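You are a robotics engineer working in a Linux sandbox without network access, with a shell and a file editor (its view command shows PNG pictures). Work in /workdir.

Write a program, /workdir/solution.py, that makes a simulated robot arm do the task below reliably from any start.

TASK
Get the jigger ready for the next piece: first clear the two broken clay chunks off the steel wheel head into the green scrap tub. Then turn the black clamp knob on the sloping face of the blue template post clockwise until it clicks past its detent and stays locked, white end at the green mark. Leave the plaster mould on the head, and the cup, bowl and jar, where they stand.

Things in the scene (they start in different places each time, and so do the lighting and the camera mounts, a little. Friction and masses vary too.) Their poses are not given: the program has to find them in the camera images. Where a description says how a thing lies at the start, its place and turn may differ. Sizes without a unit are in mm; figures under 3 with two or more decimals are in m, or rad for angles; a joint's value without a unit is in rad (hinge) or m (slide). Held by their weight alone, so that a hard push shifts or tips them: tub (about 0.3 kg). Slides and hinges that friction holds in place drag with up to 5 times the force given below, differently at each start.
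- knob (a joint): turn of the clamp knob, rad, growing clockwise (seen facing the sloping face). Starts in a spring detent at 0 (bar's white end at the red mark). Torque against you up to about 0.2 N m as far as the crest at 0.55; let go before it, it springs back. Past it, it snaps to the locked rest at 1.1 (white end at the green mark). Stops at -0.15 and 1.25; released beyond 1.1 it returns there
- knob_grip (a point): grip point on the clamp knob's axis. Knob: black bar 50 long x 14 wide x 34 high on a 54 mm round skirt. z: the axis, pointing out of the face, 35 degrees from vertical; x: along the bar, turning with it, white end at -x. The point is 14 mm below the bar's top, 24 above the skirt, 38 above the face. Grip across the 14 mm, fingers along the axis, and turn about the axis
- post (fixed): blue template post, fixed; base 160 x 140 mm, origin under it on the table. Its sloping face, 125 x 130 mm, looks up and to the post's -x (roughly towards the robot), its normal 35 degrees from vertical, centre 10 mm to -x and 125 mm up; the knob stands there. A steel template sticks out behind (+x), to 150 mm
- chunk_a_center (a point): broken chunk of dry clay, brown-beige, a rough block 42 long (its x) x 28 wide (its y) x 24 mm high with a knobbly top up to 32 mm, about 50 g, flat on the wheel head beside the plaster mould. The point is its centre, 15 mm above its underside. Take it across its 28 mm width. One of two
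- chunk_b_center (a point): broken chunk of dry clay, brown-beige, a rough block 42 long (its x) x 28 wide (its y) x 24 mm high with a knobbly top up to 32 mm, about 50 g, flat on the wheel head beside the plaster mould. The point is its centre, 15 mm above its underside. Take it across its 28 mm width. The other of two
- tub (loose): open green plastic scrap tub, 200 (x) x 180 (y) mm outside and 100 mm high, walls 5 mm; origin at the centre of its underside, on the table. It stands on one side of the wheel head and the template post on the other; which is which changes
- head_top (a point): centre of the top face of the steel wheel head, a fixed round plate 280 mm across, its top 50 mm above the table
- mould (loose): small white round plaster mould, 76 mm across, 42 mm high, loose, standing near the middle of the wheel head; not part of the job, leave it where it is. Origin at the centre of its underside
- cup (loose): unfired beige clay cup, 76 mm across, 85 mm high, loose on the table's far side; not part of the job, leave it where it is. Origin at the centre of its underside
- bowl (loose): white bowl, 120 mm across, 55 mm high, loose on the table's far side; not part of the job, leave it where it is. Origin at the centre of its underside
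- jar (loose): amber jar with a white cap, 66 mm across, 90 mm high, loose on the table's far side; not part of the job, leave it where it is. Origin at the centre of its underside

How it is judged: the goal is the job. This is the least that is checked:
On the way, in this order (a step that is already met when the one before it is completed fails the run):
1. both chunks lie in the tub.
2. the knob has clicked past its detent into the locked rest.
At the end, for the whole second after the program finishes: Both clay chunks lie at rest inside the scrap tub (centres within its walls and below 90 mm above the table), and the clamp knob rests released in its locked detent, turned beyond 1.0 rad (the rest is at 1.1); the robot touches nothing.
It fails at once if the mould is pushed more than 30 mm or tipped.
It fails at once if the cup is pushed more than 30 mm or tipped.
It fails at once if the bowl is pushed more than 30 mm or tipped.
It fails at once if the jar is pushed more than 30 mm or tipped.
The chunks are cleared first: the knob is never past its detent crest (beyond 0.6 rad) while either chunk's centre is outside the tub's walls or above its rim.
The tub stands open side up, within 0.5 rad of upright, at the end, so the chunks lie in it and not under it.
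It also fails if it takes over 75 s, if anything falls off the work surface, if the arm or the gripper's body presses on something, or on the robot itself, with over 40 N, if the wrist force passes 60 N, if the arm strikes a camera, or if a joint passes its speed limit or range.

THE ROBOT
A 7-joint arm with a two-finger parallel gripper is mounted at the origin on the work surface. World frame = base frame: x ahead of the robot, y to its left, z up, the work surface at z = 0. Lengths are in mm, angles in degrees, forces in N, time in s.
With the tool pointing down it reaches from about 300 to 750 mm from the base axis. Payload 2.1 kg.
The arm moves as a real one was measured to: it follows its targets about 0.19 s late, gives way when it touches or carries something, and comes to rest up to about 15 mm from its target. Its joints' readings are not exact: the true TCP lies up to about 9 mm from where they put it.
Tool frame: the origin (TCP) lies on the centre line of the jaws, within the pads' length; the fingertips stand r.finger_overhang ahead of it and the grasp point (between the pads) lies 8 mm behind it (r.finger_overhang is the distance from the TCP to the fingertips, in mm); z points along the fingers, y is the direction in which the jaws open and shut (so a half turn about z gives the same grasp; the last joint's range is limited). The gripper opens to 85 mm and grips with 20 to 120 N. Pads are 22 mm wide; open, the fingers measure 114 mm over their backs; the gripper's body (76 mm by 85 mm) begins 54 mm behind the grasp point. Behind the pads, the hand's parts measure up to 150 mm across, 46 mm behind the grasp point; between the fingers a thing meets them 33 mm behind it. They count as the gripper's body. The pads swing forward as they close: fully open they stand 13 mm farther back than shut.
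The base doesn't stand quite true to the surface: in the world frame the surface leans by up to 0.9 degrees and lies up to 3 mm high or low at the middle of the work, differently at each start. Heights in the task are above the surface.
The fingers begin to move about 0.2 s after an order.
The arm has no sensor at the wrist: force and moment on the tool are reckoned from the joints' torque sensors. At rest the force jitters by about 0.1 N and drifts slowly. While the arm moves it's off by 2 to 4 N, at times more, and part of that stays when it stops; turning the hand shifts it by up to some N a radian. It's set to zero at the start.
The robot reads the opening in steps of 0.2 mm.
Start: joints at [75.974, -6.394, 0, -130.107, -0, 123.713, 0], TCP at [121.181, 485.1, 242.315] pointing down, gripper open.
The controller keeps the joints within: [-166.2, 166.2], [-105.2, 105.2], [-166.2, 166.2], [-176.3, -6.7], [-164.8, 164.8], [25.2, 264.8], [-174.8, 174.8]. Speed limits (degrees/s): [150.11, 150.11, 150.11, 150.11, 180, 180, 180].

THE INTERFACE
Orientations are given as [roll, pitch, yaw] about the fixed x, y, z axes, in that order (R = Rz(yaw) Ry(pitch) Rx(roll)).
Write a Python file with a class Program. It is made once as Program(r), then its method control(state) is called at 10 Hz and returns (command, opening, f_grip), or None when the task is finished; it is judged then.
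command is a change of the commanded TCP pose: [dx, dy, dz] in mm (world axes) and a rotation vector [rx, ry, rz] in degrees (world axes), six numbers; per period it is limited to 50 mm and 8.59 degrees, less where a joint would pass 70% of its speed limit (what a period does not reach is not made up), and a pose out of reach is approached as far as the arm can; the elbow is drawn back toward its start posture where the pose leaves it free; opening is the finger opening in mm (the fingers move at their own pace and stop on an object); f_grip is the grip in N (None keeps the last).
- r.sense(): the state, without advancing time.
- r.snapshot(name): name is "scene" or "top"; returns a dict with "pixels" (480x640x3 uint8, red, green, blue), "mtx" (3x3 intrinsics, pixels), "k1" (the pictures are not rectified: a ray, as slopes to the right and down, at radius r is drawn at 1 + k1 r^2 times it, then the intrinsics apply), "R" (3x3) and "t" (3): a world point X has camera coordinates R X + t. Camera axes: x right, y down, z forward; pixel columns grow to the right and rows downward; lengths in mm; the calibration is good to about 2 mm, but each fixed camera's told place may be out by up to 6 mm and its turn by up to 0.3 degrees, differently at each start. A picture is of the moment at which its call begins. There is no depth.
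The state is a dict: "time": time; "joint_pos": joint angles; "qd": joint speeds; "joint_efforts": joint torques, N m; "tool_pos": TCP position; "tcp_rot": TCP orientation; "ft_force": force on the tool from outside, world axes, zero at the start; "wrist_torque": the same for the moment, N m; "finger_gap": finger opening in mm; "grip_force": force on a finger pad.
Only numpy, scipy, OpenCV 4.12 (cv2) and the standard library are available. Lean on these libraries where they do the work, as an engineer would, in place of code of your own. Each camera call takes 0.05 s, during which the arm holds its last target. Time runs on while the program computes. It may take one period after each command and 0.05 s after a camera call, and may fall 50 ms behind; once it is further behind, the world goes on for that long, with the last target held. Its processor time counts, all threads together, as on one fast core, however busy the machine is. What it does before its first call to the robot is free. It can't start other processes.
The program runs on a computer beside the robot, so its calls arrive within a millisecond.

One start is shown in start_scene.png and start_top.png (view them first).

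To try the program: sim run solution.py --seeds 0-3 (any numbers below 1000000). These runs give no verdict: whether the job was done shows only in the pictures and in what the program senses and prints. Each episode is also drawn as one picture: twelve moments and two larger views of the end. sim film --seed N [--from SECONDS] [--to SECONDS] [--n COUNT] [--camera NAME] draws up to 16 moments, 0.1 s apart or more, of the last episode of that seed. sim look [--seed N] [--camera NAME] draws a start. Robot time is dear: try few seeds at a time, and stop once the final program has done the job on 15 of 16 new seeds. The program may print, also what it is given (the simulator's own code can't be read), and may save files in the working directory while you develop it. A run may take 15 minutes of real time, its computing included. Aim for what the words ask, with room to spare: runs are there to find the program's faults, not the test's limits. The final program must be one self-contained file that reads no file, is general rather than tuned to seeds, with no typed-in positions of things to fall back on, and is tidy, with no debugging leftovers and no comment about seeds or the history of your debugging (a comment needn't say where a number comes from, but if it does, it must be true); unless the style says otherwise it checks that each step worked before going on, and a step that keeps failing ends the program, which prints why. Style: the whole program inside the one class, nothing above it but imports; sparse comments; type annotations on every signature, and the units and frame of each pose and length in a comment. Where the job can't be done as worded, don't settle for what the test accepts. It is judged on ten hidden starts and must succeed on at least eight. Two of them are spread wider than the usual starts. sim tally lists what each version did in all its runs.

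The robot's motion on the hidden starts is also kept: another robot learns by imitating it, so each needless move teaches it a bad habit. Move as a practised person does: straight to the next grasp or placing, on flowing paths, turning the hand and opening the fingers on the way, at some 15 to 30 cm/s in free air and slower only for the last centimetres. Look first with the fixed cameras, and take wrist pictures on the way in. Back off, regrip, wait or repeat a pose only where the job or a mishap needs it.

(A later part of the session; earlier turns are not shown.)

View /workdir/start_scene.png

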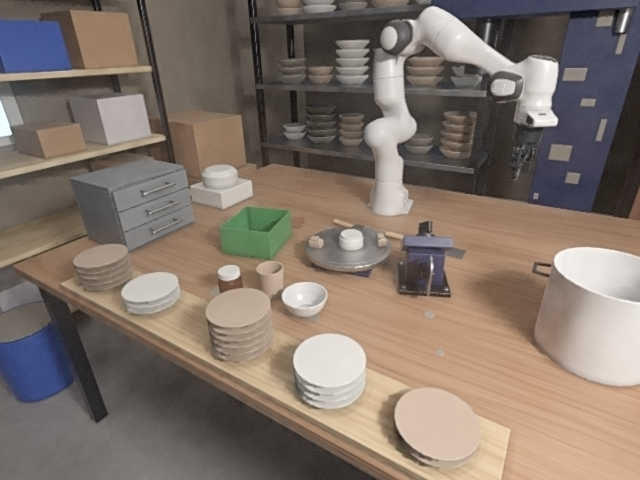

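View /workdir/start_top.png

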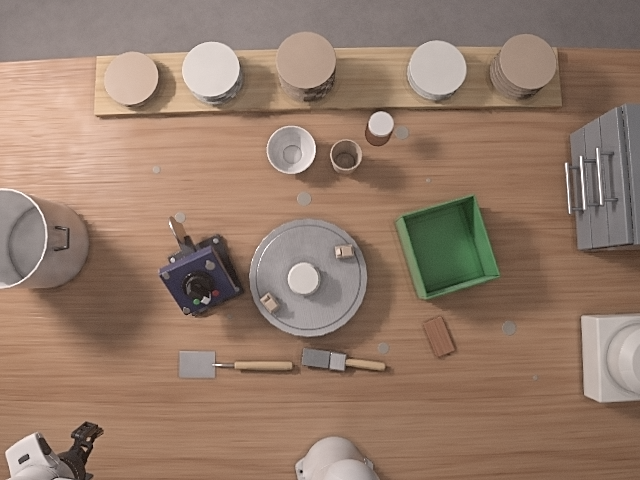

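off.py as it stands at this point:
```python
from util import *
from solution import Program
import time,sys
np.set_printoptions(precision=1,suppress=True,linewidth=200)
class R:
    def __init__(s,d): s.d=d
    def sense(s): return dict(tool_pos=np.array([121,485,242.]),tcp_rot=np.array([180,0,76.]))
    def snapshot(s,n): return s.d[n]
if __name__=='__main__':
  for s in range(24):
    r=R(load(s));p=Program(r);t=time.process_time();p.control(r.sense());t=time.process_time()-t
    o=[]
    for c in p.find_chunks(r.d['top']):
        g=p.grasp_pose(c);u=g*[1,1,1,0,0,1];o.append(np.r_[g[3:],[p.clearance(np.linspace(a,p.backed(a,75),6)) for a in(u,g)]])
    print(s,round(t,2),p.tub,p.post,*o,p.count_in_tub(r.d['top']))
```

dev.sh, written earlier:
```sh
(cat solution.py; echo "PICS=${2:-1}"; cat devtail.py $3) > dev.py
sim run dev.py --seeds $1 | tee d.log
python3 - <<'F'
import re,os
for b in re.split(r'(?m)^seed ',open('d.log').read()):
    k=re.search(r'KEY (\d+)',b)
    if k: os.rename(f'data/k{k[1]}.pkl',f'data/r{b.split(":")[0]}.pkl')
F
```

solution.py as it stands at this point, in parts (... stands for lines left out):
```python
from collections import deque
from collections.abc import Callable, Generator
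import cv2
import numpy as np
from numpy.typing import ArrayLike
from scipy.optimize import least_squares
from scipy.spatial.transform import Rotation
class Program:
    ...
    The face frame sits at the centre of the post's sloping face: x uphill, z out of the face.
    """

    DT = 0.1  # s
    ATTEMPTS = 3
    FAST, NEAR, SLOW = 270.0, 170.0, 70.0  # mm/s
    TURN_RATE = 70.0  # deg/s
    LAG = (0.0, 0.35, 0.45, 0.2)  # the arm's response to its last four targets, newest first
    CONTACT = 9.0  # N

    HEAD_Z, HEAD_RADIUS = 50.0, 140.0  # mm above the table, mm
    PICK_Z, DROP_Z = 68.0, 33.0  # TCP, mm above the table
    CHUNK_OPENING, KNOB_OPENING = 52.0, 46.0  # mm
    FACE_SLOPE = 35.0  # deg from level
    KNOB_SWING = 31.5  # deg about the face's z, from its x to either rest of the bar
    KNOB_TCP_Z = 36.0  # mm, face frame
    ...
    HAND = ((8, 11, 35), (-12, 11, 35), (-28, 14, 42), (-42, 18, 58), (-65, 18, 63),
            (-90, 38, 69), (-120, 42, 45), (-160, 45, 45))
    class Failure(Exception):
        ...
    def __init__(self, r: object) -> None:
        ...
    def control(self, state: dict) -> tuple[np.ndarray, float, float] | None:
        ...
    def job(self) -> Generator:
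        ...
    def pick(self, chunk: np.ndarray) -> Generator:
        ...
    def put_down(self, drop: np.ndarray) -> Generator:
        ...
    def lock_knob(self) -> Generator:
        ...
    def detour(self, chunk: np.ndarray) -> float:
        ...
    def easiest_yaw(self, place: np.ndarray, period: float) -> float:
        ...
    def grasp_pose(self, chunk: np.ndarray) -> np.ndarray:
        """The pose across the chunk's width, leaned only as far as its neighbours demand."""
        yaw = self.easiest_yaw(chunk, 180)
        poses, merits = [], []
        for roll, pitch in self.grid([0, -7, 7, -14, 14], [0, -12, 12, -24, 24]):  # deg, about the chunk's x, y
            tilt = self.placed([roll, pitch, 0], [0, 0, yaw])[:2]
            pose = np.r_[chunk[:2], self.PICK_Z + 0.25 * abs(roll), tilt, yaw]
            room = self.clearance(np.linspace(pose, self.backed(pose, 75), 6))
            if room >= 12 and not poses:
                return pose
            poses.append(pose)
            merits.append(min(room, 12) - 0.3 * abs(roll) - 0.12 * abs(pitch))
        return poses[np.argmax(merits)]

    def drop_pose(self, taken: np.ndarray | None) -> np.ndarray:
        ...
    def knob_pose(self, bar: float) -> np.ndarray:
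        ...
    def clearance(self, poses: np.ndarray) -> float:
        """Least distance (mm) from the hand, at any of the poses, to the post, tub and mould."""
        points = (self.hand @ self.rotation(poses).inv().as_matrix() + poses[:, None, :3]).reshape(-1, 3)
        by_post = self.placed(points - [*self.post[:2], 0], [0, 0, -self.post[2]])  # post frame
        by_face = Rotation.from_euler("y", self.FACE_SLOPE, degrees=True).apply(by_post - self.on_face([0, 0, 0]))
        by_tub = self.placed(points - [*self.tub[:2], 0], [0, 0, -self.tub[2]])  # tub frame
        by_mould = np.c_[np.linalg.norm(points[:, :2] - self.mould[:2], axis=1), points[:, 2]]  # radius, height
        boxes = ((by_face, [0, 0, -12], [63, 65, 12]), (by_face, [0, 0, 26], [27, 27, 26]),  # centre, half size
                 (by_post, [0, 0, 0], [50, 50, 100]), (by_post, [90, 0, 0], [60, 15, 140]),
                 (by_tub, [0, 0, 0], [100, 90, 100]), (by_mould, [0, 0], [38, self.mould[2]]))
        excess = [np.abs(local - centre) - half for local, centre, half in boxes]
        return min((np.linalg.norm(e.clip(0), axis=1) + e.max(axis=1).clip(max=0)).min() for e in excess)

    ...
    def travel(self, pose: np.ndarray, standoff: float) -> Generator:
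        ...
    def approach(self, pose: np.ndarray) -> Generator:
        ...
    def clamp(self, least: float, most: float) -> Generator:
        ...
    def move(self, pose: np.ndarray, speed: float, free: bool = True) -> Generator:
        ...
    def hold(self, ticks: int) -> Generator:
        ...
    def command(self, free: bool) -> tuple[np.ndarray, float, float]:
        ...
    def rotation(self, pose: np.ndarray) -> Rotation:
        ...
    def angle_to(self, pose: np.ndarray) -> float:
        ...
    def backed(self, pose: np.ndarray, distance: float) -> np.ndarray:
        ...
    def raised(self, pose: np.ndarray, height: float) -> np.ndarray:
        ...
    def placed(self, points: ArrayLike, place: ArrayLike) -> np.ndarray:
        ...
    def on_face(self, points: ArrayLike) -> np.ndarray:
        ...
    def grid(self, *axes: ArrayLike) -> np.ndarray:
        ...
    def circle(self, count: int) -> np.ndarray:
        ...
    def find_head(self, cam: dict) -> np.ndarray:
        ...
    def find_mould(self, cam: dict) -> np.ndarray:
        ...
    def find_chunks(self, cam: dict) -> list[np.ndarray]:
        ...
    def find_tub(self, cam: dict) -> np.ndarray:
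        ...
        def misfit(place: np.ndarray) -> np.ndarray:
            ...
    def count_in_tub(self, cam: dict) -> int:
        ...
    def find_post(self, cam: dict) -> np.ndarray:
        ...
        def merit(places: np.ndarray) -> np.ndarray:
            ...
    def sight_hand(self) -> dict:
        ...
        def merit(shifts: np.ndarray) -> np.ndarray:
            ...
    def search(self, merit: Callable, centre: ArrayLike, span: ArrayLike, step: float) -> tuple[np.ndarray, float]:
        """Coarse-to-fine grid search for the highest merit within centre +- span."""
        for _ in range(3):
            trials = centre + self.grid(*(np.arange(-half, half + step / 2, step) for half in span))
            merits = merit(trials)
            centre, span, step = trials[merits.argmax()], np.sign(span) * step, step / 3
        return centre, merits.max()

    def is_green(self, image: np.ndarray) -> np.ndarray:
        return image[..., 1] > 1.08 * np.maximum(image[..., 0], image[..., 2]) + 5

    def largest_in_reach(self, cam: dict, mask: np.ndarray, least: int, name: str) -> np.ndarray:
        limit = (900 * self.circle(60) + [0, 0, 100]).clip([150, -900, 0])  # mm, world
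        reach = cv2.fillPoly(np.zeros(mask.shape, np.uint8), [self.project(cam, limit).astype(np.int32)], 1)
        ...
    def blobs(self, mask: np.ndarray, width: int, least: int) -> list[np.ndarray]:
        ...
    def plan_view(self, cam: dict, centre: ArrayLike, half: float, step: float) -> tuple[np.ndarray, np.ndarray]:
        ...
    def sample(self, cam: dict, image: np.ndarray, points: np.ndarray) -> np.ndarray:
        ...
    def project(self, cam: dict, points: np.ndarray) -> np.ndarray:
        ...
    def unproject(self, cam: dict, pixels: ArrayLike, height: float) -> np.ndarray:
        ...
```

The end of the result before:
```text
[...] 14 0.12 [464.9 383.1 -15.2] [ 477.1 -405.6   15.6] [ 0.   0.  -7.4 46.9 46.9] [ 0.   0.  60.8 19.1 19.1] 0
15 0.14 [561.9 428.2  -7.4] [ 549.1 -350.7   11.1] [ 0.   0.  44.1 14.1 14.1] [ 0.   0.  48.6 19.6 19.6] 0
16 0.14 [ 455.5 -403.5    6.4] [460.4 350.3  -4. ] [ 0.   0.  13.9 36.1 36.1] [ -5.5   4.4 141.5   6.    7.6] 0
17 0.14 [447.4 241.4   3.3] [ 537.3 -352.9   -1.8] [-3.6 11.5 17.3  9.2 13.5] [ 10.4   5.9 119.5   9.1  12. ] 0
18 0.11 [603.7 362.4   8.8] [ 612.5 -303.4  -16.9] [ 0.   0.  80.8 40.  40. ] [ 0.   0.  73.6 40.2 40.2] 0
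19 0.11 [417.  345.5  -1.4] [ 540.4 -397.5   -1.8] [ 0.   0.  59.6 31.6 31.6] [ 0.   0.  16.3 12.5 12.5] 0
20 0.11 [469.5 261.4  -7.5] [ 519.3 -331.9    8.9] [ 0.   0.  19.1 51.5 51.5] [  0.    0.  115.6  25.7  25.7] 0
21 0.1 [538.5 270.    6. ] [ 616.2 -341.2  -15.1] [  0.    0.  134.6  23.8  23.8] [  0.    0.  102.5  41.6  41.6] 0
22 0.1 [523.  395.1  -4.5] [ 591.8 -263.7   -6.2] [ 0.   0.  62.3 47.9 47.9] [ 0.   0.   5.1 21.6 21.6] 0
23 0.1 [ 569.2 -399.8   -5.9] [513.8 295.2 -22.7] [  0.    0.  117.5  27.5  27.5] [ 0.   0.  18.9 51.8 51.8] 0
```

```bash
cd /workdir; python3 - <<'E'
s=open('solution.py').read()
s=s.replace("LAG = (0.0, 0.35, 0.45, 0.2)  # the arm's response to its last four targets","LAG = (0.0, 0.1, 0.9)  # the arm's response to its last three targets")
s=s.replace("room >= 12","room >= 8").replace("min(room, 12)","min(room, 8)").replace("[38, self.mould[2]]","[36, self.mould[2]]")
a=s.index("        for _ in range(3):\n            trials");b=s.index("    def is_green")
s=s[:a]+'''        best = np.array([centre], float)
        for keep in (8, 2, 1):
            around = self.grid(*(np.arange(-half, half + step / 2, step) for half in span))
            trials = (best[:, None] + around).reshape(-1, 3)
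            merits = merit(trials)
            best, span, step = trials[np.argsort(-merits)[:keep]], np.sign(span) * step * 2 / 3, step / 3
        return best[0], merits.max()

'''+s[b:]
open('solution.py','w').write(s)
E
OMP_NUM_THREADS=1 python3 off.py | cut -c1-130; bash dev.sh 0-2
```

```text
0 0.2 [ 481.  -325.3  -17.1] [524.7 219.8   6.2] [ 0.   0.  64.8 48.3 48.3] [ 0.   0.  79.7 19.7 19.7] 0
1 0.14 [ 402.4 -261.     1.1] [584.8 349.3  21.3] [ 0.   0.  52.6 26.6 26.6] [  0.    0.  101.1  52.2  52.2] 0
2 0.16 [ 576.7 -402.4  -12.3] [452.6 335.6 -27.1] [  0.    0.  -22.5   6.6   6.6] [ 0.   0.  91.  23.1 23.1] 0
3 0.15 [ 612.7 -277.     0.3] [467.3 261.8 -29.8] [ 0.   0.  87.6 41.  41. ] [ 0.   0.  83.6 58.5 58.5] 0
4 0.14 [ 527.3 -214.5   -1. ] [483.7 342.6  -2.7] [  0.    0.  -16.2   8.6   8.6] [ 0.   0.  11.4 39.  39. ] 0
5 0.11 [466.7 370.   -9.2] [ 602.  -199.2    6.7] [  0.    0.  123.9  12.4  12.4] [  0.    0.  138.6  23.9  23.9] 0
6 0.1 [495.  276.8  12.1] [ 632.  -267.1    1.3] [ 0.   0.  30.9 24.3 24.3] [ 0.   0.  53.3 16.5 16.5] 0
7 0.1 [ 509.2 -353.8   -7.6] [610.2 348.   -3.6] [  0.    0.  135.1  20.6  20.6] [  0.    0.  140.5  16.9  16.9] 0
8 0.1 [400.4 352.6  -8.3] [ 536.8 -219.4    6.2] [  0.    0.  117.2  36.9  36.9] [  1.4 -11.9   6.7   4.4   7.5] 0
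9 0.12 [619.  305.4   4.8] [ 527.2 -275.1   38.2] [  0.    0.  143.3  33.6  33.6] [-4.3 -5.5 52.3  6.9  9.7] 0
10 0.1 [ 509.4 -306.8   -5.6] [635.  288.4  20.4] [ 0.   0.  61.7 43.6 43.6] [ 0.   0.  32.2 33.2 33.2] 0
11 0.12 [611.2 281.1   0.6] [ 502.7 -314.4  -30.7] [-6.9 -0.8  6.9  2.4  7.2] [  0.    0.  -21.3   7.1   7.1] 0
12 0.11 [ 574.1 -278.5    0.4] [539.7 398.7   8.9] [  0.    0.  105.8   7.2   7.2] [  0.    0.  140.1  17.9  17.9] 0
13 0.11 [590.8 387.8  15.3] [ 514.  -330.2   -8.4] [  0.    0.  112.7  41.8  41.8] [ 0.   0.  34.9 41.4 41.4] 0
14 0.1 [464.9 383.1 -15.2] [ 477.1 -405.6   15.6] [ 0.   0.  -7.4 48.7 48.7] [ 0.   0.  60.8 19.8 19.8] 0
15 0.11 [561.9 428.2  -7.4] [ 549.1 -350.7   11.1] [ 0.   0.  44.1 16.  16. ] [ 0.   0.  48.6 20.5 20.5] 0
16 0.12 [ 455.5 -403.5    6.4] [460.4 350.3  -4. ] [ 0.   0.  13.9 37.8 37.8] [ -5.5   4.4 141.5   6.8   9.6] 0
17 0.1 [447.4 241.4   3.3] [ 537.3 -352.9   -1.8] [ 0.   0.  17.3 11.  11. ] [  0.    0.  119.5  11.   11. ] 0
18 0.12 [603.7 362.4   8.8] [ 612.5 -303.4  -16.9] [ 0.   0.  80.8 40.  40. ] [ 0.   0.  73.6 42.1 42.1] 0
19 0.11 [417.  345.5  -1.4] [ 540.4 -397.5   -1.8] [ 0.   0.  59.6 33.6 33.6] [ 0.   0.  16.3 14.4 14.4] 0
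20 0.12 [469.5 261.4  -7.5] [ 519.3 -331.9    8.9] [ 0.   0.  19.1 53.4 53.4] [  0.    0.  115.6  27.6  27.6] 0
21 0.15 [538.5 270.    6. ] [ 616.2 -341.2  -15.1] [  0.    0.  134.6  25.8  25.8] [  0.    0.  102.5  43.4  43.4] 0
22 0.15 [523.  395.1  -4.5] [ 591.8 -263.7   -6.2] [ 0.   0.  62.3 49.9 49.9] [ 0.   0.   5.1 22.7 22.7] 0
23 0.12 [ 569.2 -399.8   -5.9] [513.8 295.2 -22.7] [  0.    0.  117.5  29.5  29.5] [ 0.   0.  18.9 53.7 53.7] 0
seed 0: ran (23.77 s, 0.07 s of it while the program computed)
  peaks (forces smoothed over 0.04 s; joint_speed as a share of its limit): {'wrist_N': 34.13, 'joint_speed': 0.62}
  printed:
    search [524.7 219.8   6.2] 6.82
    search [3.3 2.7 0. ] 0.72
    approach True [637.4   6.9  68.    0.    0.   64.8] err [-2.1 -0.8 -4.9] goal [0. 0. 0.] t 2.8 1.5
    clamp True 27.3 dF [-1.   0.   2.2]
    search [3.3 2.7 0. ] 0.77
    approach True [ 638.7 -146.5   68.     0.     0.    79.7] err [ 0.8  2.4 -1.8] goal [0. 0. 0.] t 9.2 1.2
    clamp True 27.3 dF [-0.7  0.  -0.3]
    search [-0.4  2.9  0. ] 0.62
    approach True [494.2 216.5 154.5   3.8 -34.8  37.7] err [-2.4  0.2 -1. ] goal [0. 0. 0.] t 16.4 2.6
    clamp True 16.8 dF [ 4.4  2.3 -2.8]
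    Done: both chunks are in the tub and the knob is locked.
    KEY 58732
seed 1: ran (23.59 s, 0.09 s of it while the program computed)
  peaks (forces smoothed over 0.04 s; joint_speed as a share of its limit): {'wrist_N': 12.65, 'joint_speed': 0.69}
  printed:
    search [584.8 349.3  21.3] 6.69
    search [-6.4  7.8  0. ] 0.71
    approach True [513.8  56.6  68.    0.    0.   52.6] err [-1.  -1.6 -2.7] goal [0. 0. 0.] t 2.3 1.1
    clamp True 27.3 dF [-1.3 -0.  -0.2]
    search [-5.3 10.   0. ] 0.75
    approach True [624.9 -75.8  68.    0.    0.  101.1] err [ 1.6  2.1 -5.1] goal [0. 0. 0.] t 8.6 1.2
    clamp True 27.3 dF [ 0.6 -0.9 -1.5]
    search [-8.2  7.8  0. ] 0.66
    approach True [556.3 338.2 154.5  12.7 -32.6  52.8] err [-3.9 -1.  -0.5] goal [0. 0. 0.] t 16.1 2.6
    clamp True 13.0 dF [0.1 0.1 0.3]
    Done: both chunks are in the tub and the knob is locked.
    KEY 282013
seed 2: ran (24.17 s, 0.17 s of it while the program computed)
  peaks (forces smoothed over 0.04 s; joint_speed as a share of its limit): {'wrist_N': 13.79, 'joint_speed': 0.49}
  printed:
    search [452.6 335.6 -27.1] 5.06
    search [1.8 3.6 0. ] 0.69
    approach True [521.9  -6.4  68.    0.    0.  -22.5] err [-0.8 -1.9 -3.5] goal [0. 0. 0.] t 2.6 1.1
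    clamp True 27.3 dF [ 0.1 -0.1 -0.2]
    search [4.4 0.7 0. ] 0.76
    approach True [ 414.7 -149.2   68.     0.     0.   -89. ] err [2.2 0.1 1.6] goal [0. 0. 0.] t 9.2 1.5
    clamp True 27.1 dF [-0.9 -1.  -0.2]
    search [-0.4  2.4  0. ] 0.41
    approach True [425.3 349.6 154.5 -16.  -31.2   4.4] err [ 3.1 -0.8 -2.9] goal [0. 0. 0.] t 18.2 1.1
    clamp True 16.1 dF [-3.6 -1.6  2.2]
    Done: both chunks are in the tub and the knob is locked.
    KEY 73145
seed 0 drawn, picture: /workdir/pics/film_30_0.png
seed 1 drawn, picture: /workdir/pics/film_30_1.png
seed 2 drawn, picture: /workdir/pics/film_30_2.png
3 run
```

View /workdir/pics/film_30_0.png

```bash
cd /workdir; cat > lg.py <<'E'
import pickle,sys,numpy as np
np.set_printoptions(precision=1,suppress=True,linewidth=220,floatmode='fixed')
d=pickle.load(open(f'data/r{sys.argv[1]}.pkl','rb'));L=d['log']
for i,(st,g,sent,trim,ex,n) in enumerate(L):
    if float(sys.argv[2])<=st['time']<=float(sys.argv[3]): print(f"{st['time']:.2f}",st['tool_pos'],'e',L[i-1][4]-st['tool_pos'],'tr',trim,'F',st['ft_force'],f"{st['finger_gap']:.1f} q7 {st['joint_pos'][6]:.0f}",n[-14:])
E
python3 lg.py 0 2.6 8.4; python3 lg.py 0 16.2 24; python3 - <<'E'
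import pickle,numpy as np
for s in range(3):
    L=pickle.load(open(f'data/r{s}.pkl','rb'))['log'];q=np.abs([l[0]['qd'] for l in L]);print(q.max(0).round(),[round(L[i][0]['time'],1) for i in q.argmax(0)])
E
```

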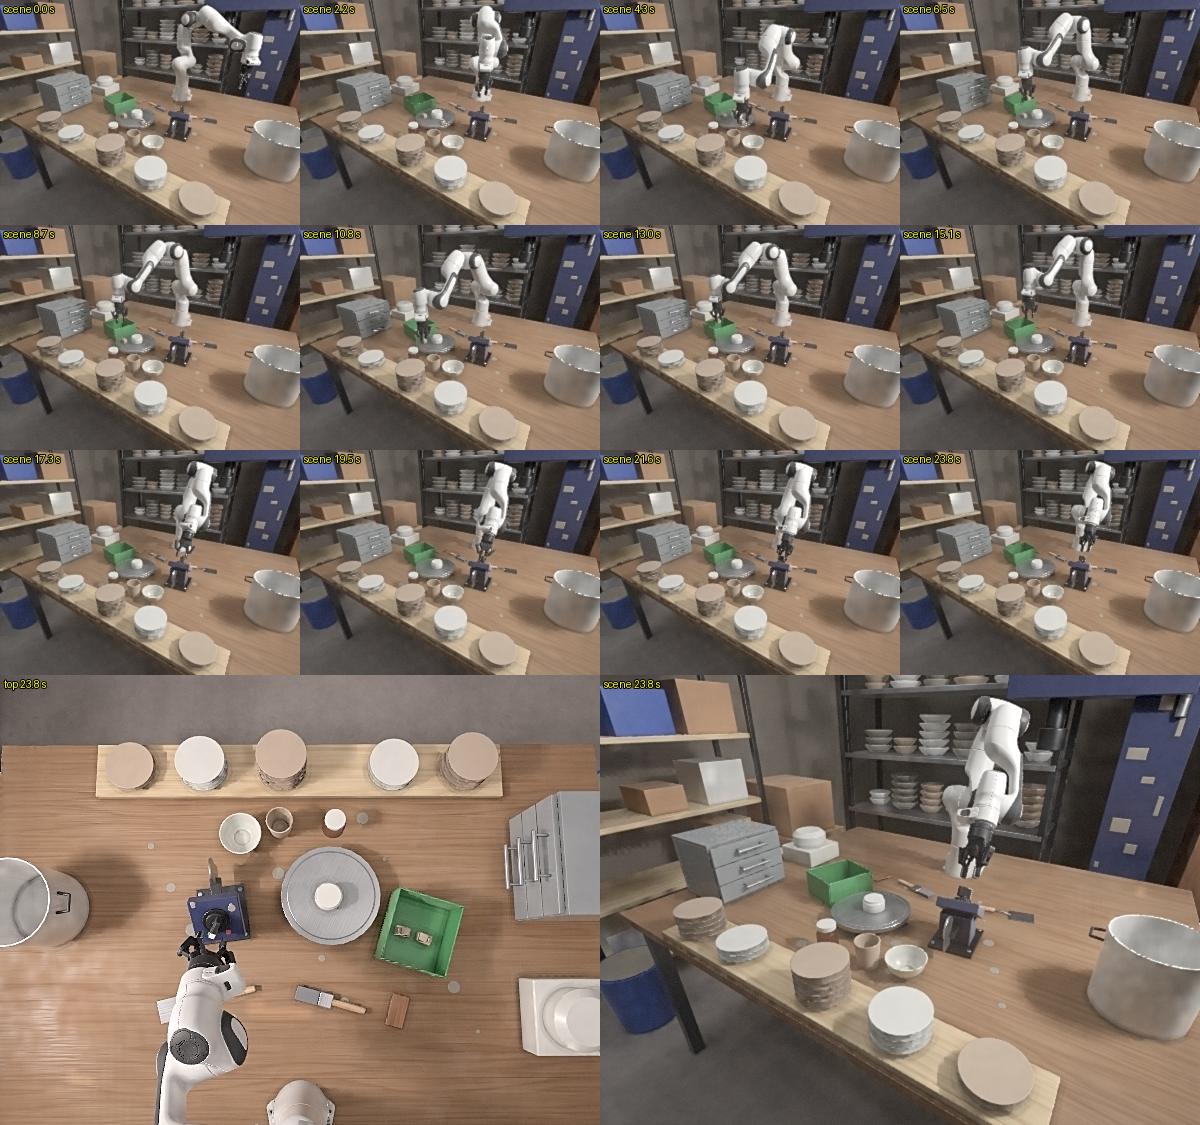

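```text
2.62 [522.6 112.2 217.5] e [ 2.0 -0.9 -0.7] tr [ 9.3  4.4 -1.8] F [-0.5  0.3 -0.9] 52.0 q7 -55 ck/travel/move
2.73 [543.8  95.3 215.8] e [-0.1 -1.7 -0.2] tr [ 9.3  4.1 -1.8] F [-0.4  0.2 -0.6] 52.0 q7 -58 ck/travel/move
2.83 [564.9  77.6 214.0] e [-2.1 -1.7  0.5] tr [ 8.9  3.8 -1.7] F [-0.2  0.1  0.7] 52.0 q7 -60 /approach/move
2.98 [592.7  50.3 211.3] e [-10.8   7.9   2.0] tr [ 7.3  5.4 -1.3] F [ 0.9  0.7 -0.7] 52.0 q7 -64 /approach/move
3.08 [606.3  36.4 208.6] e [-5.7  4.4  3.2] tr [ 6.2  6.2 -0.7] F [ 1.0  0.2 -0.4] 52.0 q7 -66 /approach/move
3.17 [617.8  25.6 204.5] e [-3.0  0.9  2.8] tr [ 5.6  6.4 -0.1] F [0.2 0.2 0.6] 52.0 q7 -67 /approach/move
3.27 [626.4  17.2 197.6] e [-1.1 -1.5  2.0] tr [5.3 6.1 0.3] F [0.1 0.4 1.4] 52.0 q7 -68 /approach/move
3.38 [630.4  11.4 187.2] e [ 1.5 -2.9  1.6] tr [5.6 5.5 0.6] F [ 0.7 -0.4  0.7] 52.0 q7 -69 /approach/move
3.48 [631.1   8.3 173.7] e [ 3.6 -3.6  1.2] tr [6.4 4.8 0.9] F [-0.2  0.2  0.9] 52.0 q7 -69 /approach/move
3.58 [632.3   7.6 158.7] e [ 1.7 -3.4 -0.5] tr [6.7 4.2 0.8] F [-0.1  0.2 -0.1] 52.0 q7 -69 roach/approach
3.67 [634.2   7.9 142.8] e [-0.2 -3.7 -1.3] tr [6.7 3.4 0.5] F [-0.2  0.8  0.3] 52.0 q7 -69 roach/approach
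3.77 [635.7   8.1 126.4] e [-1.6 -3.8 -1.5] tr [6.3 2.7 0.2] F [ 0.6 -0.8  0.3] 52.0 q7 -69 roach/approach
3.88 [636.4   7.6 110.8] e [-2.3 -3.3 -0.4] tr [5.9 2.0 0.1] F [ 0.2  0.4 -0.5] 52.0 q7 -69 roach/approach
3.98 [636.5   6.6  97.1] e [-2.5 -2.3  0.7] tr [5.4 1.5 0.3] F [ 0.5  0.2 -0.6] 52.0 q7 -69 roach/approach
4.08 [636.4   5.7  85.9] e [-2.4 -1.4  1.2] tr [4.9 1.2 0.5] F [ 0.3  0.5 -0.4] 52.0 q7 -69 roach/approach
4.17 [636.2   5.1  77.8] e [-2.2 -0.9  1.3] tr [4.5 1.1 0.7] F [ 0.5  0.6 -0.6] 52.0 q7 -70 roach/approach
4.28 [636.2   5.1  72.9] e [-2.1 -0.8  1.4] tr [4.0 0.9 1.0] F [ 1.1 -0.0 -0.5] 52.0 q7 -70 ck/clamp/clamp
4.38 [636.1   5.4  70.3] e [-2.1 -1.2  0.5] tr [3.6 0.7 1.1] F [ 0.0 -0.2 -1.1] 52.0 q7 -70 ck/clamp/clamp
4.47 [636.1   6.0  69.2] e [-2.1 -1.7 -0.5] tr [3.2 0.3 1.0] F [ 0.5 -0.2 -0.5] 52.0 q7 -70 ck/clamp/clamp
4.58 [636.3   6.5  68.8] e [-2.3 -2.2 -0.8] tr [3.2 0.3 1.0] F [ 0.4 -0.4 -0.2] 38.7 q7 -70 ck/clamp/clamp
4.67 [636.8   6.6  68.9] e [-2.8 -2.3 -0.9] tr [3.2 0.3 1.0] F [0.0 0.4 0.3] 27.3 q7 -70 ck/clamp/clamp
4.78 [636.8   6.4  68.6] e [-2.8 -2.2 -0.6] tr [ 2.7 -0.1  0.9] F [ 0.2 -0.0  1.7] 27.3 q7 -70 wn/travel/move
4.97 [637.0   6.4  68.6] e [-2.9 -2.1 -0.6] tr [ 2.1 -0.5  0.8] F [-0.8  0.3  2.1] 27.3 q7 -70 wn/travel/move
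5.08 [637.0   6.3  68.7] e [-2.9 -2.1 -0.3] tr [ 1.5 -0.9  0.7] F [-0.2  0.0  0.0] 27.3 q7 -70 wn/travel/move
5.17 [637.2   5.8  69.4] e [-3.1 -1.5  3.5] tr [ 0.9 -1.2  1.4] F [-0.9 -0.4 -1.2] 27.3 q7 -70 wn/travel/move
5.28 [638.8   4.8  73.5] e [-4.7 -0.6  8.0] tr [-0.1 -1.3  3.0] F [-0.2 -0.1 -2.5] 27.3 q7 -69 wn/travel/move
5.38 [641.2   3.9  83.3] e [-7.1  0.3 11.0] tr [-1.5 -1.3  4.6] F [ 0.4  0.7 -2.0] 27.3 q7 -69 wn/travel/move
5.47 [641.5   2.5  98.7] e [-7.7  1.3 11.9] tr [-3.0 -1.0  6.2] F [ 0.5  0.9 -2.3] 27.3 q7 -69 wn/travel/move
5.58 [640.7  -2.0 117.6] e [-9.3  0.7  9.1] tr [-4.6 -0.9  7.8] F [ 1.2  1.3 -1.3] 27.3 q7 -69 wn/travel/move
5.67 [637.1 -11.4 134.9] e [-10.5   0.4   3.6] tr [-6.2 -0.8  8.5] F [ 1.2  0.8 -0.4] 27.3 q7 -69 wn/travel/move
5.78 [629.9 -26.0 147.0] e [-10.3   0.6  -0.7] tr [-7.8 -0.7  8.4] F [ 0.6  1.7 -0.8] 27.3 q7 -70 wn/travel/move
5.88 [619.1 -45.8 152.8] e [-8.7  1.5 -2.8] tr [-9.4 -0.4  7.8] F [ 1.6  1.0 -0.7] 27.3 q7 -73 wn/travel/move
5.97 [604.6 -69.2 153.6] e [-5.5  1.7 -3.6] tr [-10.5  -0.0   7.1] F [0.8 1.2 0.2] 27.3 q7 -75 wn/travel/move
6.08 [588.6 -93.9 152.4] e [-0.8  3.3 -2.4] tr [-10.7   0.6   6.6] F [ 0.5  1.4 -1.7] 27.3 q7 -78 wn/travel/move
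6.17 [ 573.5 -118.0  151.0] e [ 3.0  4.3 -1.0] tr [-10.1   1.5   6.4] F [ 0.6  0.5 -0.5] 27.3 q7 -81 wn/travel/move
6.28 [ 560.0 -141.0  150.1] e [ 5.2  4.2 -0.1] tr [-9.1  2.3  6.4] F [ 0.7  1.3 -1.0] 27.3 q7 -84 wn/travel/move
6.38 [ 547.6 -163.0  149.7] e [6.3 3.1 0.3] tr [-7.8  2.9  6.5] F [ 1.2  0.7 -0.9] 27.3 q7 -87 wn/travel/move
6.47 [ 536.1 -184.6  149.6] e [6.5 1.5 0.4] tr [-6.5  3.2  6.5] F [ 0.4  1.2 -0.7] 27.3 q7 -90 wn/travel/move
6.58 [ 525.2 -206.3  149.9] e [6.2 0.1 0.1] tr [-5.2  3.2  6.5] F [ 0.6  1.6 -0.6] 27.3 q7 -94 put_down/move
6.67 [ 514.6 -228.5  150.2] e [ 5.5 -0.9 -0.2] tr [-4.1  3.1  6.5] F [-0.5  1.4 -0.9] 27.3 q7 -97 put_down/move
6.78 [ 504.3 -249.9  149.6] e [ 4.7 -2.1 -0.2] tr [-3.2  2.6  6.5] F [-0.2  0.5 -0.6] 27.3 q7 -100 put_down/move
6.88 [ 494.5 -267.7  147.2] e [ 5.8 -2.4 -3.4] tr [-2.0  2.2  5.8] F [-0.3  1.0  0.2] 27.3 q7 -102 put_down/move
6.97 [ 486.4 -281.3  140.3] e [ 7.3 -2.2 -7.3] tr [-0.6  1.7  4.4] F [-0.8  0.7  0.7] 27.3 q7 -104 put_down/move
7.08 [ 481.0 -290.6  127.4] e [  8.4  -1.7 -10.0] tr [1.0 1.4 2.8] F [-0.5  0.2  1.1] 27.3 q7 -106 put_down/move
7.17 [ 479.4 -294.4  108.8] e [ 8.0 -2.0 -9.7] tr [1.0 1.4 2.8] F [-0.4  0.2  0.1] 27.3 q7 -107 put_down/hold
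7.28 [ 480.3 -294.1   86.7] e [ 7.1 -2.3 -8.1] tr [1.0 1.4 2.8] F [ 0.6 -0.4 -0.4] 27.3 q7 -107 put_down/hold
7.38 [ 481.2 -292.1   65.1] e [ 6.2 -4.4 -4.3] tr [1.0 1.4 2.8] F [ 0.1  0.3 -0.8] 27.3 q7 -107 put_down/hold
7.47 [ 480.9 -290.3   48.1] e [ 6.5 -6.1  0.1] tr [1.0 1.4 2.8] F [ 0.9  0.4 -1.6] 27.3 q7 -107 put_down/hold
7.58 [ 480.3 -289.6   37.7] e [ 7.1 -6.8  2.8] tr [1.0 1.4 2.8] F [ 0.2  0.9 -1.6] 27.3 q7 -107 put_down/hold
7.67 [ 480.1 -289.8   33.0] e [ 7.3 -6.7  2.4] tr [1.0 1.4 2.8] F [ 0.1  1.1 -1.3] 27.3 q7 -107 put_down/hold
7.78 [ 480.4 -290.2   32.1] e [ 7.0 -6.3  0.9] tr [1.0 1.4 2.8] F [ 0.4  1.6 -1.0] 27.3 q7 -107 put_down/hold
7.88 [ 481.5 -290.9   32.9] e [ 5.9 -5.6  0.1] tr [2.2 0.3 2.8] F [0.4 0.8 0.2] 40.6 q7 -107 ck/travel/move
7.97 [ 482.8 -291.4   33.6] e [ 4.6 -5.1 -0.6] tr [ 3.1 -0.7  2.7] F [-0.2  0.3 -0.4] 52.0 q7 -107 ck/travel/move
8.07 [ 484.3 -292.0   34.5] e [ 3.1 -4.5 -1.1] tr [ 3.7 -1.6  2.5] F [ 0.1  1.2 -0.8] 52.0 q7 -107 ck/travel/move
8.18 [ 487.3 -293.7   36.9] e [ 0.1 -2.7  1.7] tr [ 3.8 -2.2  2.8] F [-0.7  0.6 -1.3] 52.0 q7 -107 ck/travel/move
8.28 [ 491.2 -296.0   42.8] e [-3.8 -0.4  5.7] tr [ 3.0 -2.3  3.9] F [-0.7  0.4 -0.9] 52.0 q7 -107 ck/travel/move
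8.38 [ 493.8 -297.7   54.1] e [-6.4  1.2  8.9] tr [ 1.7 -2.0  5.5] F [-0.9 -0.1 -2.3] 52.0 q7 -107 ck/travel/move
16.23 [450.1  58.8 199.3] e [ 3.3 -2.2 -1.1] tr [-6.0 -3.9  4.7] F [ 1.7 -1.1  1.7] 46.0 q7 -58 ob/travel/move
16.32 [449.3  84.4 202.3] e [ 3.3 -1.9 -1.1] tr [-5.4 -4.3  4.5] F [ 0.4 -1.3  1.5] 46.0 q7 -52 ob/travel/move
16.43 [448.4 110.0 205.3] e [ 3.2 -1.7 -1.1] tr [-4.7 -4.6  4.3] F [ 1.7 -1.6  0.7] 46.0 q7 -47 /approach/move
16.57 [444.6 148.0 208.3] e [  6.1 -13.8  -1.1] tr [-3.5 -6.2  4.1] F [ 1.5 -1.0  1.2] 46.0 q7 -39 /approach/move
16.68 [442.2 166.0 209.1] e [ 7.9 -6.5  0.8] tr [-1.9 -7.5  4.2] F [ 1.6 -1.6  1.7] 46.0 q7 -34 /approach/move
16.77 [442.1 179.5 209.2] e [10.2  0.3  0.1] tr [-0.3 -7.5  4.2] F [ 1.7 -1.8  1.2] 46.0 q7 -30 roach/approach
16.88 [445.0 189.5 207.3] e [11.5  5.8 -2.0] tr [ 1.3 -6.3  3.8] F [ 1.8 -2.0  3.1] 46.0 q7 -26 roach/approach
16.98 [450.6 196.1 201.5] e [12.1  9.5 -3.4] tr [ 2.9 -4.7  3.1] F [ 0.4 -1.2  2.7] 46.0 q7 -22 roach/approach
17.07 [458.3 199.4 191.6] e [11.6 11.6 -2.5] tr [ 4.5 -3.1  2.6] F [1.7 0.0 3.6] 46.0 q7 -19 roach/approach
17.18 [467.1 200.3 179.6] e [10.6 11.4 -0.8] tr [ 6.1 -1.5  2.5] F [ 1.0 -1.0  1.7] 46.0 q7 -16 roach/approach
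17.27 [475.8 201.0 168.7] e [ 8.0 11.4  1.4] tr [7.7 0.1 2.8] F [ 2.6 -1.9  1.6] 46.0 q7 -13 roach/approach
17.38 [483.7 202.1 161.5] e [ 4.6 10.8  2.1] tr [8.6 1.7 3.2] F [ 1.5 -2.1  1.5] 46.0 q7 -12 roach/approach
17.48 [490.3 204.0 157.8] e [0.9 9.2 1.9] tr [8.8 3.3 3.6] F [ 0.8 -2.7  0.9] 46.0 q7 -10 roach/approach
17.57 [495.0 206.5 156.0] e [-1.9  6.9  0.8] tr [8.4 4.7 3.7] F [ 1.2 -1.7  0.2] 46.0 q7 -9 roach/approach
17.68 [497.8 209.1 155.3] e [-3.6  4.4 -0.2] tr [7.7 5.5 3.7] F [ 0.7 -1.8  0.8] 46.0 q7 -8 roach/approach
17.77 [498.7 211.9 155.3] e [-4.1  1.7 -0.8] tr [6.9 5.9 3.5] F [ 0.8 -0.7  1.4] 46.0 q7 -7 roach/approach
17.88 [498.4 214.3 155.3] e [-3.8 -0.7 -0.8] tr [6.1 5.7 3.3] F [ 1.3 -0.8  1.1] 46.0 q7 -7 roach/approach
17.98 [497.9 215.6 155.1] e [-3.2 -2.0 -0.6] tr [5.5 5.3 3.2] F [ 1.9 -1.7  2.1] 46.0 q7 -6 roach/approach
18.07 [497.3 216.7 154.8] e [-2.7 -3.1 -0.3] tr [4.9 4.7 3.2] F [ 2.7 -1.2  2.3] 46.0 q7 -5 roach/approach
18.18 [496.8 217.6 154.5] e [-2.1 -4.1  0.0] tr [4.5 3.9 3.2] F [ 2.7 -1.3  1.6] 46.0 q7 -5 roach/approach
18.27 [496.5 218.2 154.3] e [-1.8 -4.7  0.2] tr [4.1 3.0 3.2] F [ 1.9 -1.8  1.5] 46.0 q7 -4 roach/approach
18.38 [496.7 217.7 154.4] e [-2.0 -4.2  0.1] tr [3.7 2.1 3.2] F [ 1.7 -1.9  1.8] 46.0 q7 -4 roach/approach
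18.48 [497.4 216.4 154.8] e [-2.7 -2.8 -0.3] tr [3.2 1.6 3.2] F [ 2.2 -1.5  2.3] 46.0 q7 -3 roach/approach
18.57 [498.2 214.8 155.3] e [-3.5 -1.2 -0.8] tr [2.5 1.3 3.0] F [ 2.1 -1.3  2.6] 46.0 q7 -3 roach/approach
18.68 [498.8 213.7 155.8] e [-4.1 -0.1 -1.3] tr [1.7 1.3 2.7] F [ 1.6 -0.5  1.6] 46.0 q7 -3 roach/approach
18.77 [498.8 213.2 156.0] e [-4.1  0.4 -1.6] tr [0.8 1.4 2.4] F [ 1.3 -0.6  1.1] 46.0 q7 -2 roach/approach
18.88 [498.1 213.1 155.9] e [-3.4  0.4 -1.4] tr [0.2 1.4 2.1] F [ 1.8 -1.3  1.2] 46.0 q7 -2 roach/approach
18.98 [497.1 213.4 155.5] e [-2.4  0.2 -1.0] tr [-0.3  1.5  2.0] F [ 2.2 -1.8  1.4] 46.0 q7 -2 ob/clamp/clamp
19.07 [496.1 213.7 155.1] e [-1.4 -0.1 -0.6] tr [-0.6  1.5  1.8] F [ 2.8 -2.1  1.4] 46.0 q7 -1 ob/clamp/clamp
19.18 [495.3 213.9 154.7] e [-0.6 -0.3 -0.2] tr [-0.7  1.4  1.8] F [ 2.4 -0.9  1.5] 46.0 q7 -1 ob/clamp/clamp
19.27 [494.8 213.9 154.5] e [-0.1 -0.4 -0.0] tr [-0.7  1.4  1.8] F [ 2.7 -0.9  1.4] 32.7 q7 -0 ob/clamp/clamp
19.38 [493.9 214.8 154.2] e [ 0.7 -1.2  0.3] tr [-0.7  1.4  1.8] F [-2.5 -7.1  9.7] 18.0 q7 -0 ob/clamp/clamp
19.48 [493.8 214.6 154.4] e [ 0.9 -1.1  0.0] tr [-0.7  1.4  1.8] F [ 5.5 -0.3 -0.9] 16.8 q7 0 ob/clamp/clamp
19.57 [493.7 214.6 154.4] e [ 0.9 -1.1  0.0] tr [-0.7  1.4  1.8] F [ 6.6  0.5 -1.5] 16.8 q7 0 lock_knob/move
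19.77 [493.7 214.6 154.4] e [ 1.0 -1.0  0.0] tr [-0.7  1.4  1.8] F [ 7.9  1.0 -2.6] 16.8 q7 1 lock_knob/move
19.88 [493.7 214.6 154.4] e [ 1.0 -1.0  0.1] tr [-0.7  1.4  1.8] F [ 7.4  1.0 -2.9] 16.8 q7 1 lock_knob/move
19.98 [493.7 214.6 154.4] e [ 1.0 -1.1  0.0] tr [-0.7  1.4  1.8] F [ 7.1  0.8 -2.1] 16.8 q7 3 lock_knob/move
20.07 [493.7 214.6 154.5] e [ 0.9 -1.0  0.0] tr [-0.7  1.4  1.8] F [ 6.9  3.2 -3.4] 16.8 q7 5 lock_knob/move
20.18 [493.7 214.6 154.6] e [ 1.0 -1.1 -0.1] tr [-0.7  1.4  1.8] F [ 9.5  2.2 -6.9] 16.8 q7 8 lock_knob/move
20.27 [493.7 214.7 154.6] e [ 0.9 -1.1 -0.1] tr [-0.7  1.4  1.8] F [ 8.9  0.6 -6.8] 16.8 q7 12 lock_knob/move
20.38 [493.8 214.8 154.6] e [ 0.9 -1.2 -0.1] tr [-0.7  1.4  1.8] F [ 9.1 -0.2 -6.4] 16.8 q7 16 lock_knob/move
20.48 [493.8 214.8 154.6] e [ 0.9 -1.2 -0.1] tr [-0.7  1.4  1.8] F [11.1  0.6 -6.4] 16.8 q7 20 lock_knob/move
20.57 [493.8 214.8 154.6] e [ 0.9 -1.2 -0.1] tr [-0.7  1.4  1.8] F [12.5  1.8 -6.9] 16.8 q7 25 lock_knob/move
20.68 [493.8 214.8 154.7] e [ 0.8 -1.3 -0.3] tr [-0.7  1.4  1.8] F [ 15.6   1.2 -10.3] 16.8 q7 30 lock_knob/hold
20.77 [493.9 214.9 154.9] e [ 0.8 -1.3 -0.4] tr [-0.7  1.4  1.8] F [ 19.5   2.0 -13.9] 16.6 q7 34 lock_knob/hold
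20.88 [494.0 215.0 155.0] e [ 0.7 -1.4 -0.6] tr [-0.7  1.4  1.8] F [ 23.0   1.8 -18.7] 16.6 q7 39 lock_knob/hold
20.98 [494.0 215.0 155.1] e [ 0.7 -1.4 -0.7] tr [-0.7  1.4  1.8] F [ 25.6   2.3 -20.7] 16.6 q7 43 lock_knob/hold
21.07 [494.1 215.0 155.2] e [ 0.6 -1.5 -0.7] tr [-0.7  1.4  1.8] F [ 25.0   1.3 -19.9] 16.6 q7 46 lock_knob/hold
21.18 [494.1 215.1 155.2] e [ 0.6 -1.5 -0.7] tr [-0.7  1.4  1.8] F [ 24.4   1.8 -20.0] 16.6 q7 49 lock_knob/hold
21.27 [494.1 215.1 155.2] e [ 0.6 -1.5 -0.7] tr [-0.7  1.4  1.8] F [ 25.0   2.0 -20.3] 16.6 q7 50 lock_knob/hold
21.38 [493.9 215.0 155.0] e [ 0.7 -1.4 -0.6] tr [-0.6  1.1  1.7] F [ 2.4 -5.4  3.1] 29.8 q7 51 lock_knob/move
21.48 [493.5 214.9 154.6] e [ 1.1 -1.3 -0.2] tr [-0.4  0.9  1.6] F [ 2.4 -4.8  1.9] 44.7 q7 52 lock_knob/move
21.57 [493.6 213.8 155.6] e [ 0.9 -0.3 -0.8] tr [-0.2  0.8  1.5] F [ 3.3 -5.1  0.6] 46.0 q7 52 lock_knob/move
21.68 [493.4 211.9 159.5] e [-0.9  1.4 -1.8] tr [-0.4  1.1  1.1] F [ 3.1 -5.2  0.1] 46.0 q7 53 lock_knob/move
21.77 [491.5 210.5 166.1] e [-2.9  2.4 -2.8] tr [-0.4  1.1  1.1] F [ 3.6 -5.3  1.2] 46.0 q7 53 lock_knob/hold
21.88 [486.4 210.5 172.9] e [-3.5  1.8 -1.4] tr [-0.4  1.1  1.1] F [ 2.5 -7.0  1.9] 46.0 q7 53 lock_knob/hold
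21.98 [479.3 211.7 179.9] e [-3.9 -0.2  2.2] tr [-0.4  1.1  1.1] F [ 1.8 -6.1  1.5] 46.0 q7 53 lock_knob/hold
22.07 [472.4 213.6 187.4] e [-4.2 -2.9  5.2] tr [-0.4  1.1  1.1] F [ 2.8 -5.8  1.7] 46.0 q7 53 lock_knob/hold
22.18 [466.9 215.0 194.6] e [-4.1 -4.9  5.7] tr [-0.4  1.1  1.1] F [ 2.7 -6.3  1.5] 46.0 q7 53 lock_knob/hold
22.27 [463.1 215.6 200.6] e [-3.9 -5.9  4.7] tr [-0.4  1.1  1.1] F [ 2.0 -5.4  1.3] 46.0 q7 53 lock_knob/hold
22.38 [461.1 215.2 204.5] e [-3.5 -5.7  3.2] tr [-0.4  1.1  1.1] F [ 2.5 -4.8  2.0] 46.0 q7 53 
[92. 32. 81. 43. 36. 28. 57.] [17.2, 14.8, 21.9, 15.0, 17.1, 8.6, 16.4]
[ 44.  35.  43.  37. 120.  35. 109.] [16.4, 6.4, 16.1, 8.6, 16.6, 7.7, 16.5]
[27. 46. 35. 67. 55. 33. 88.] [1.8, 18.8, 18.2, 15.9, 18.8, 15.8, 9.2]
```

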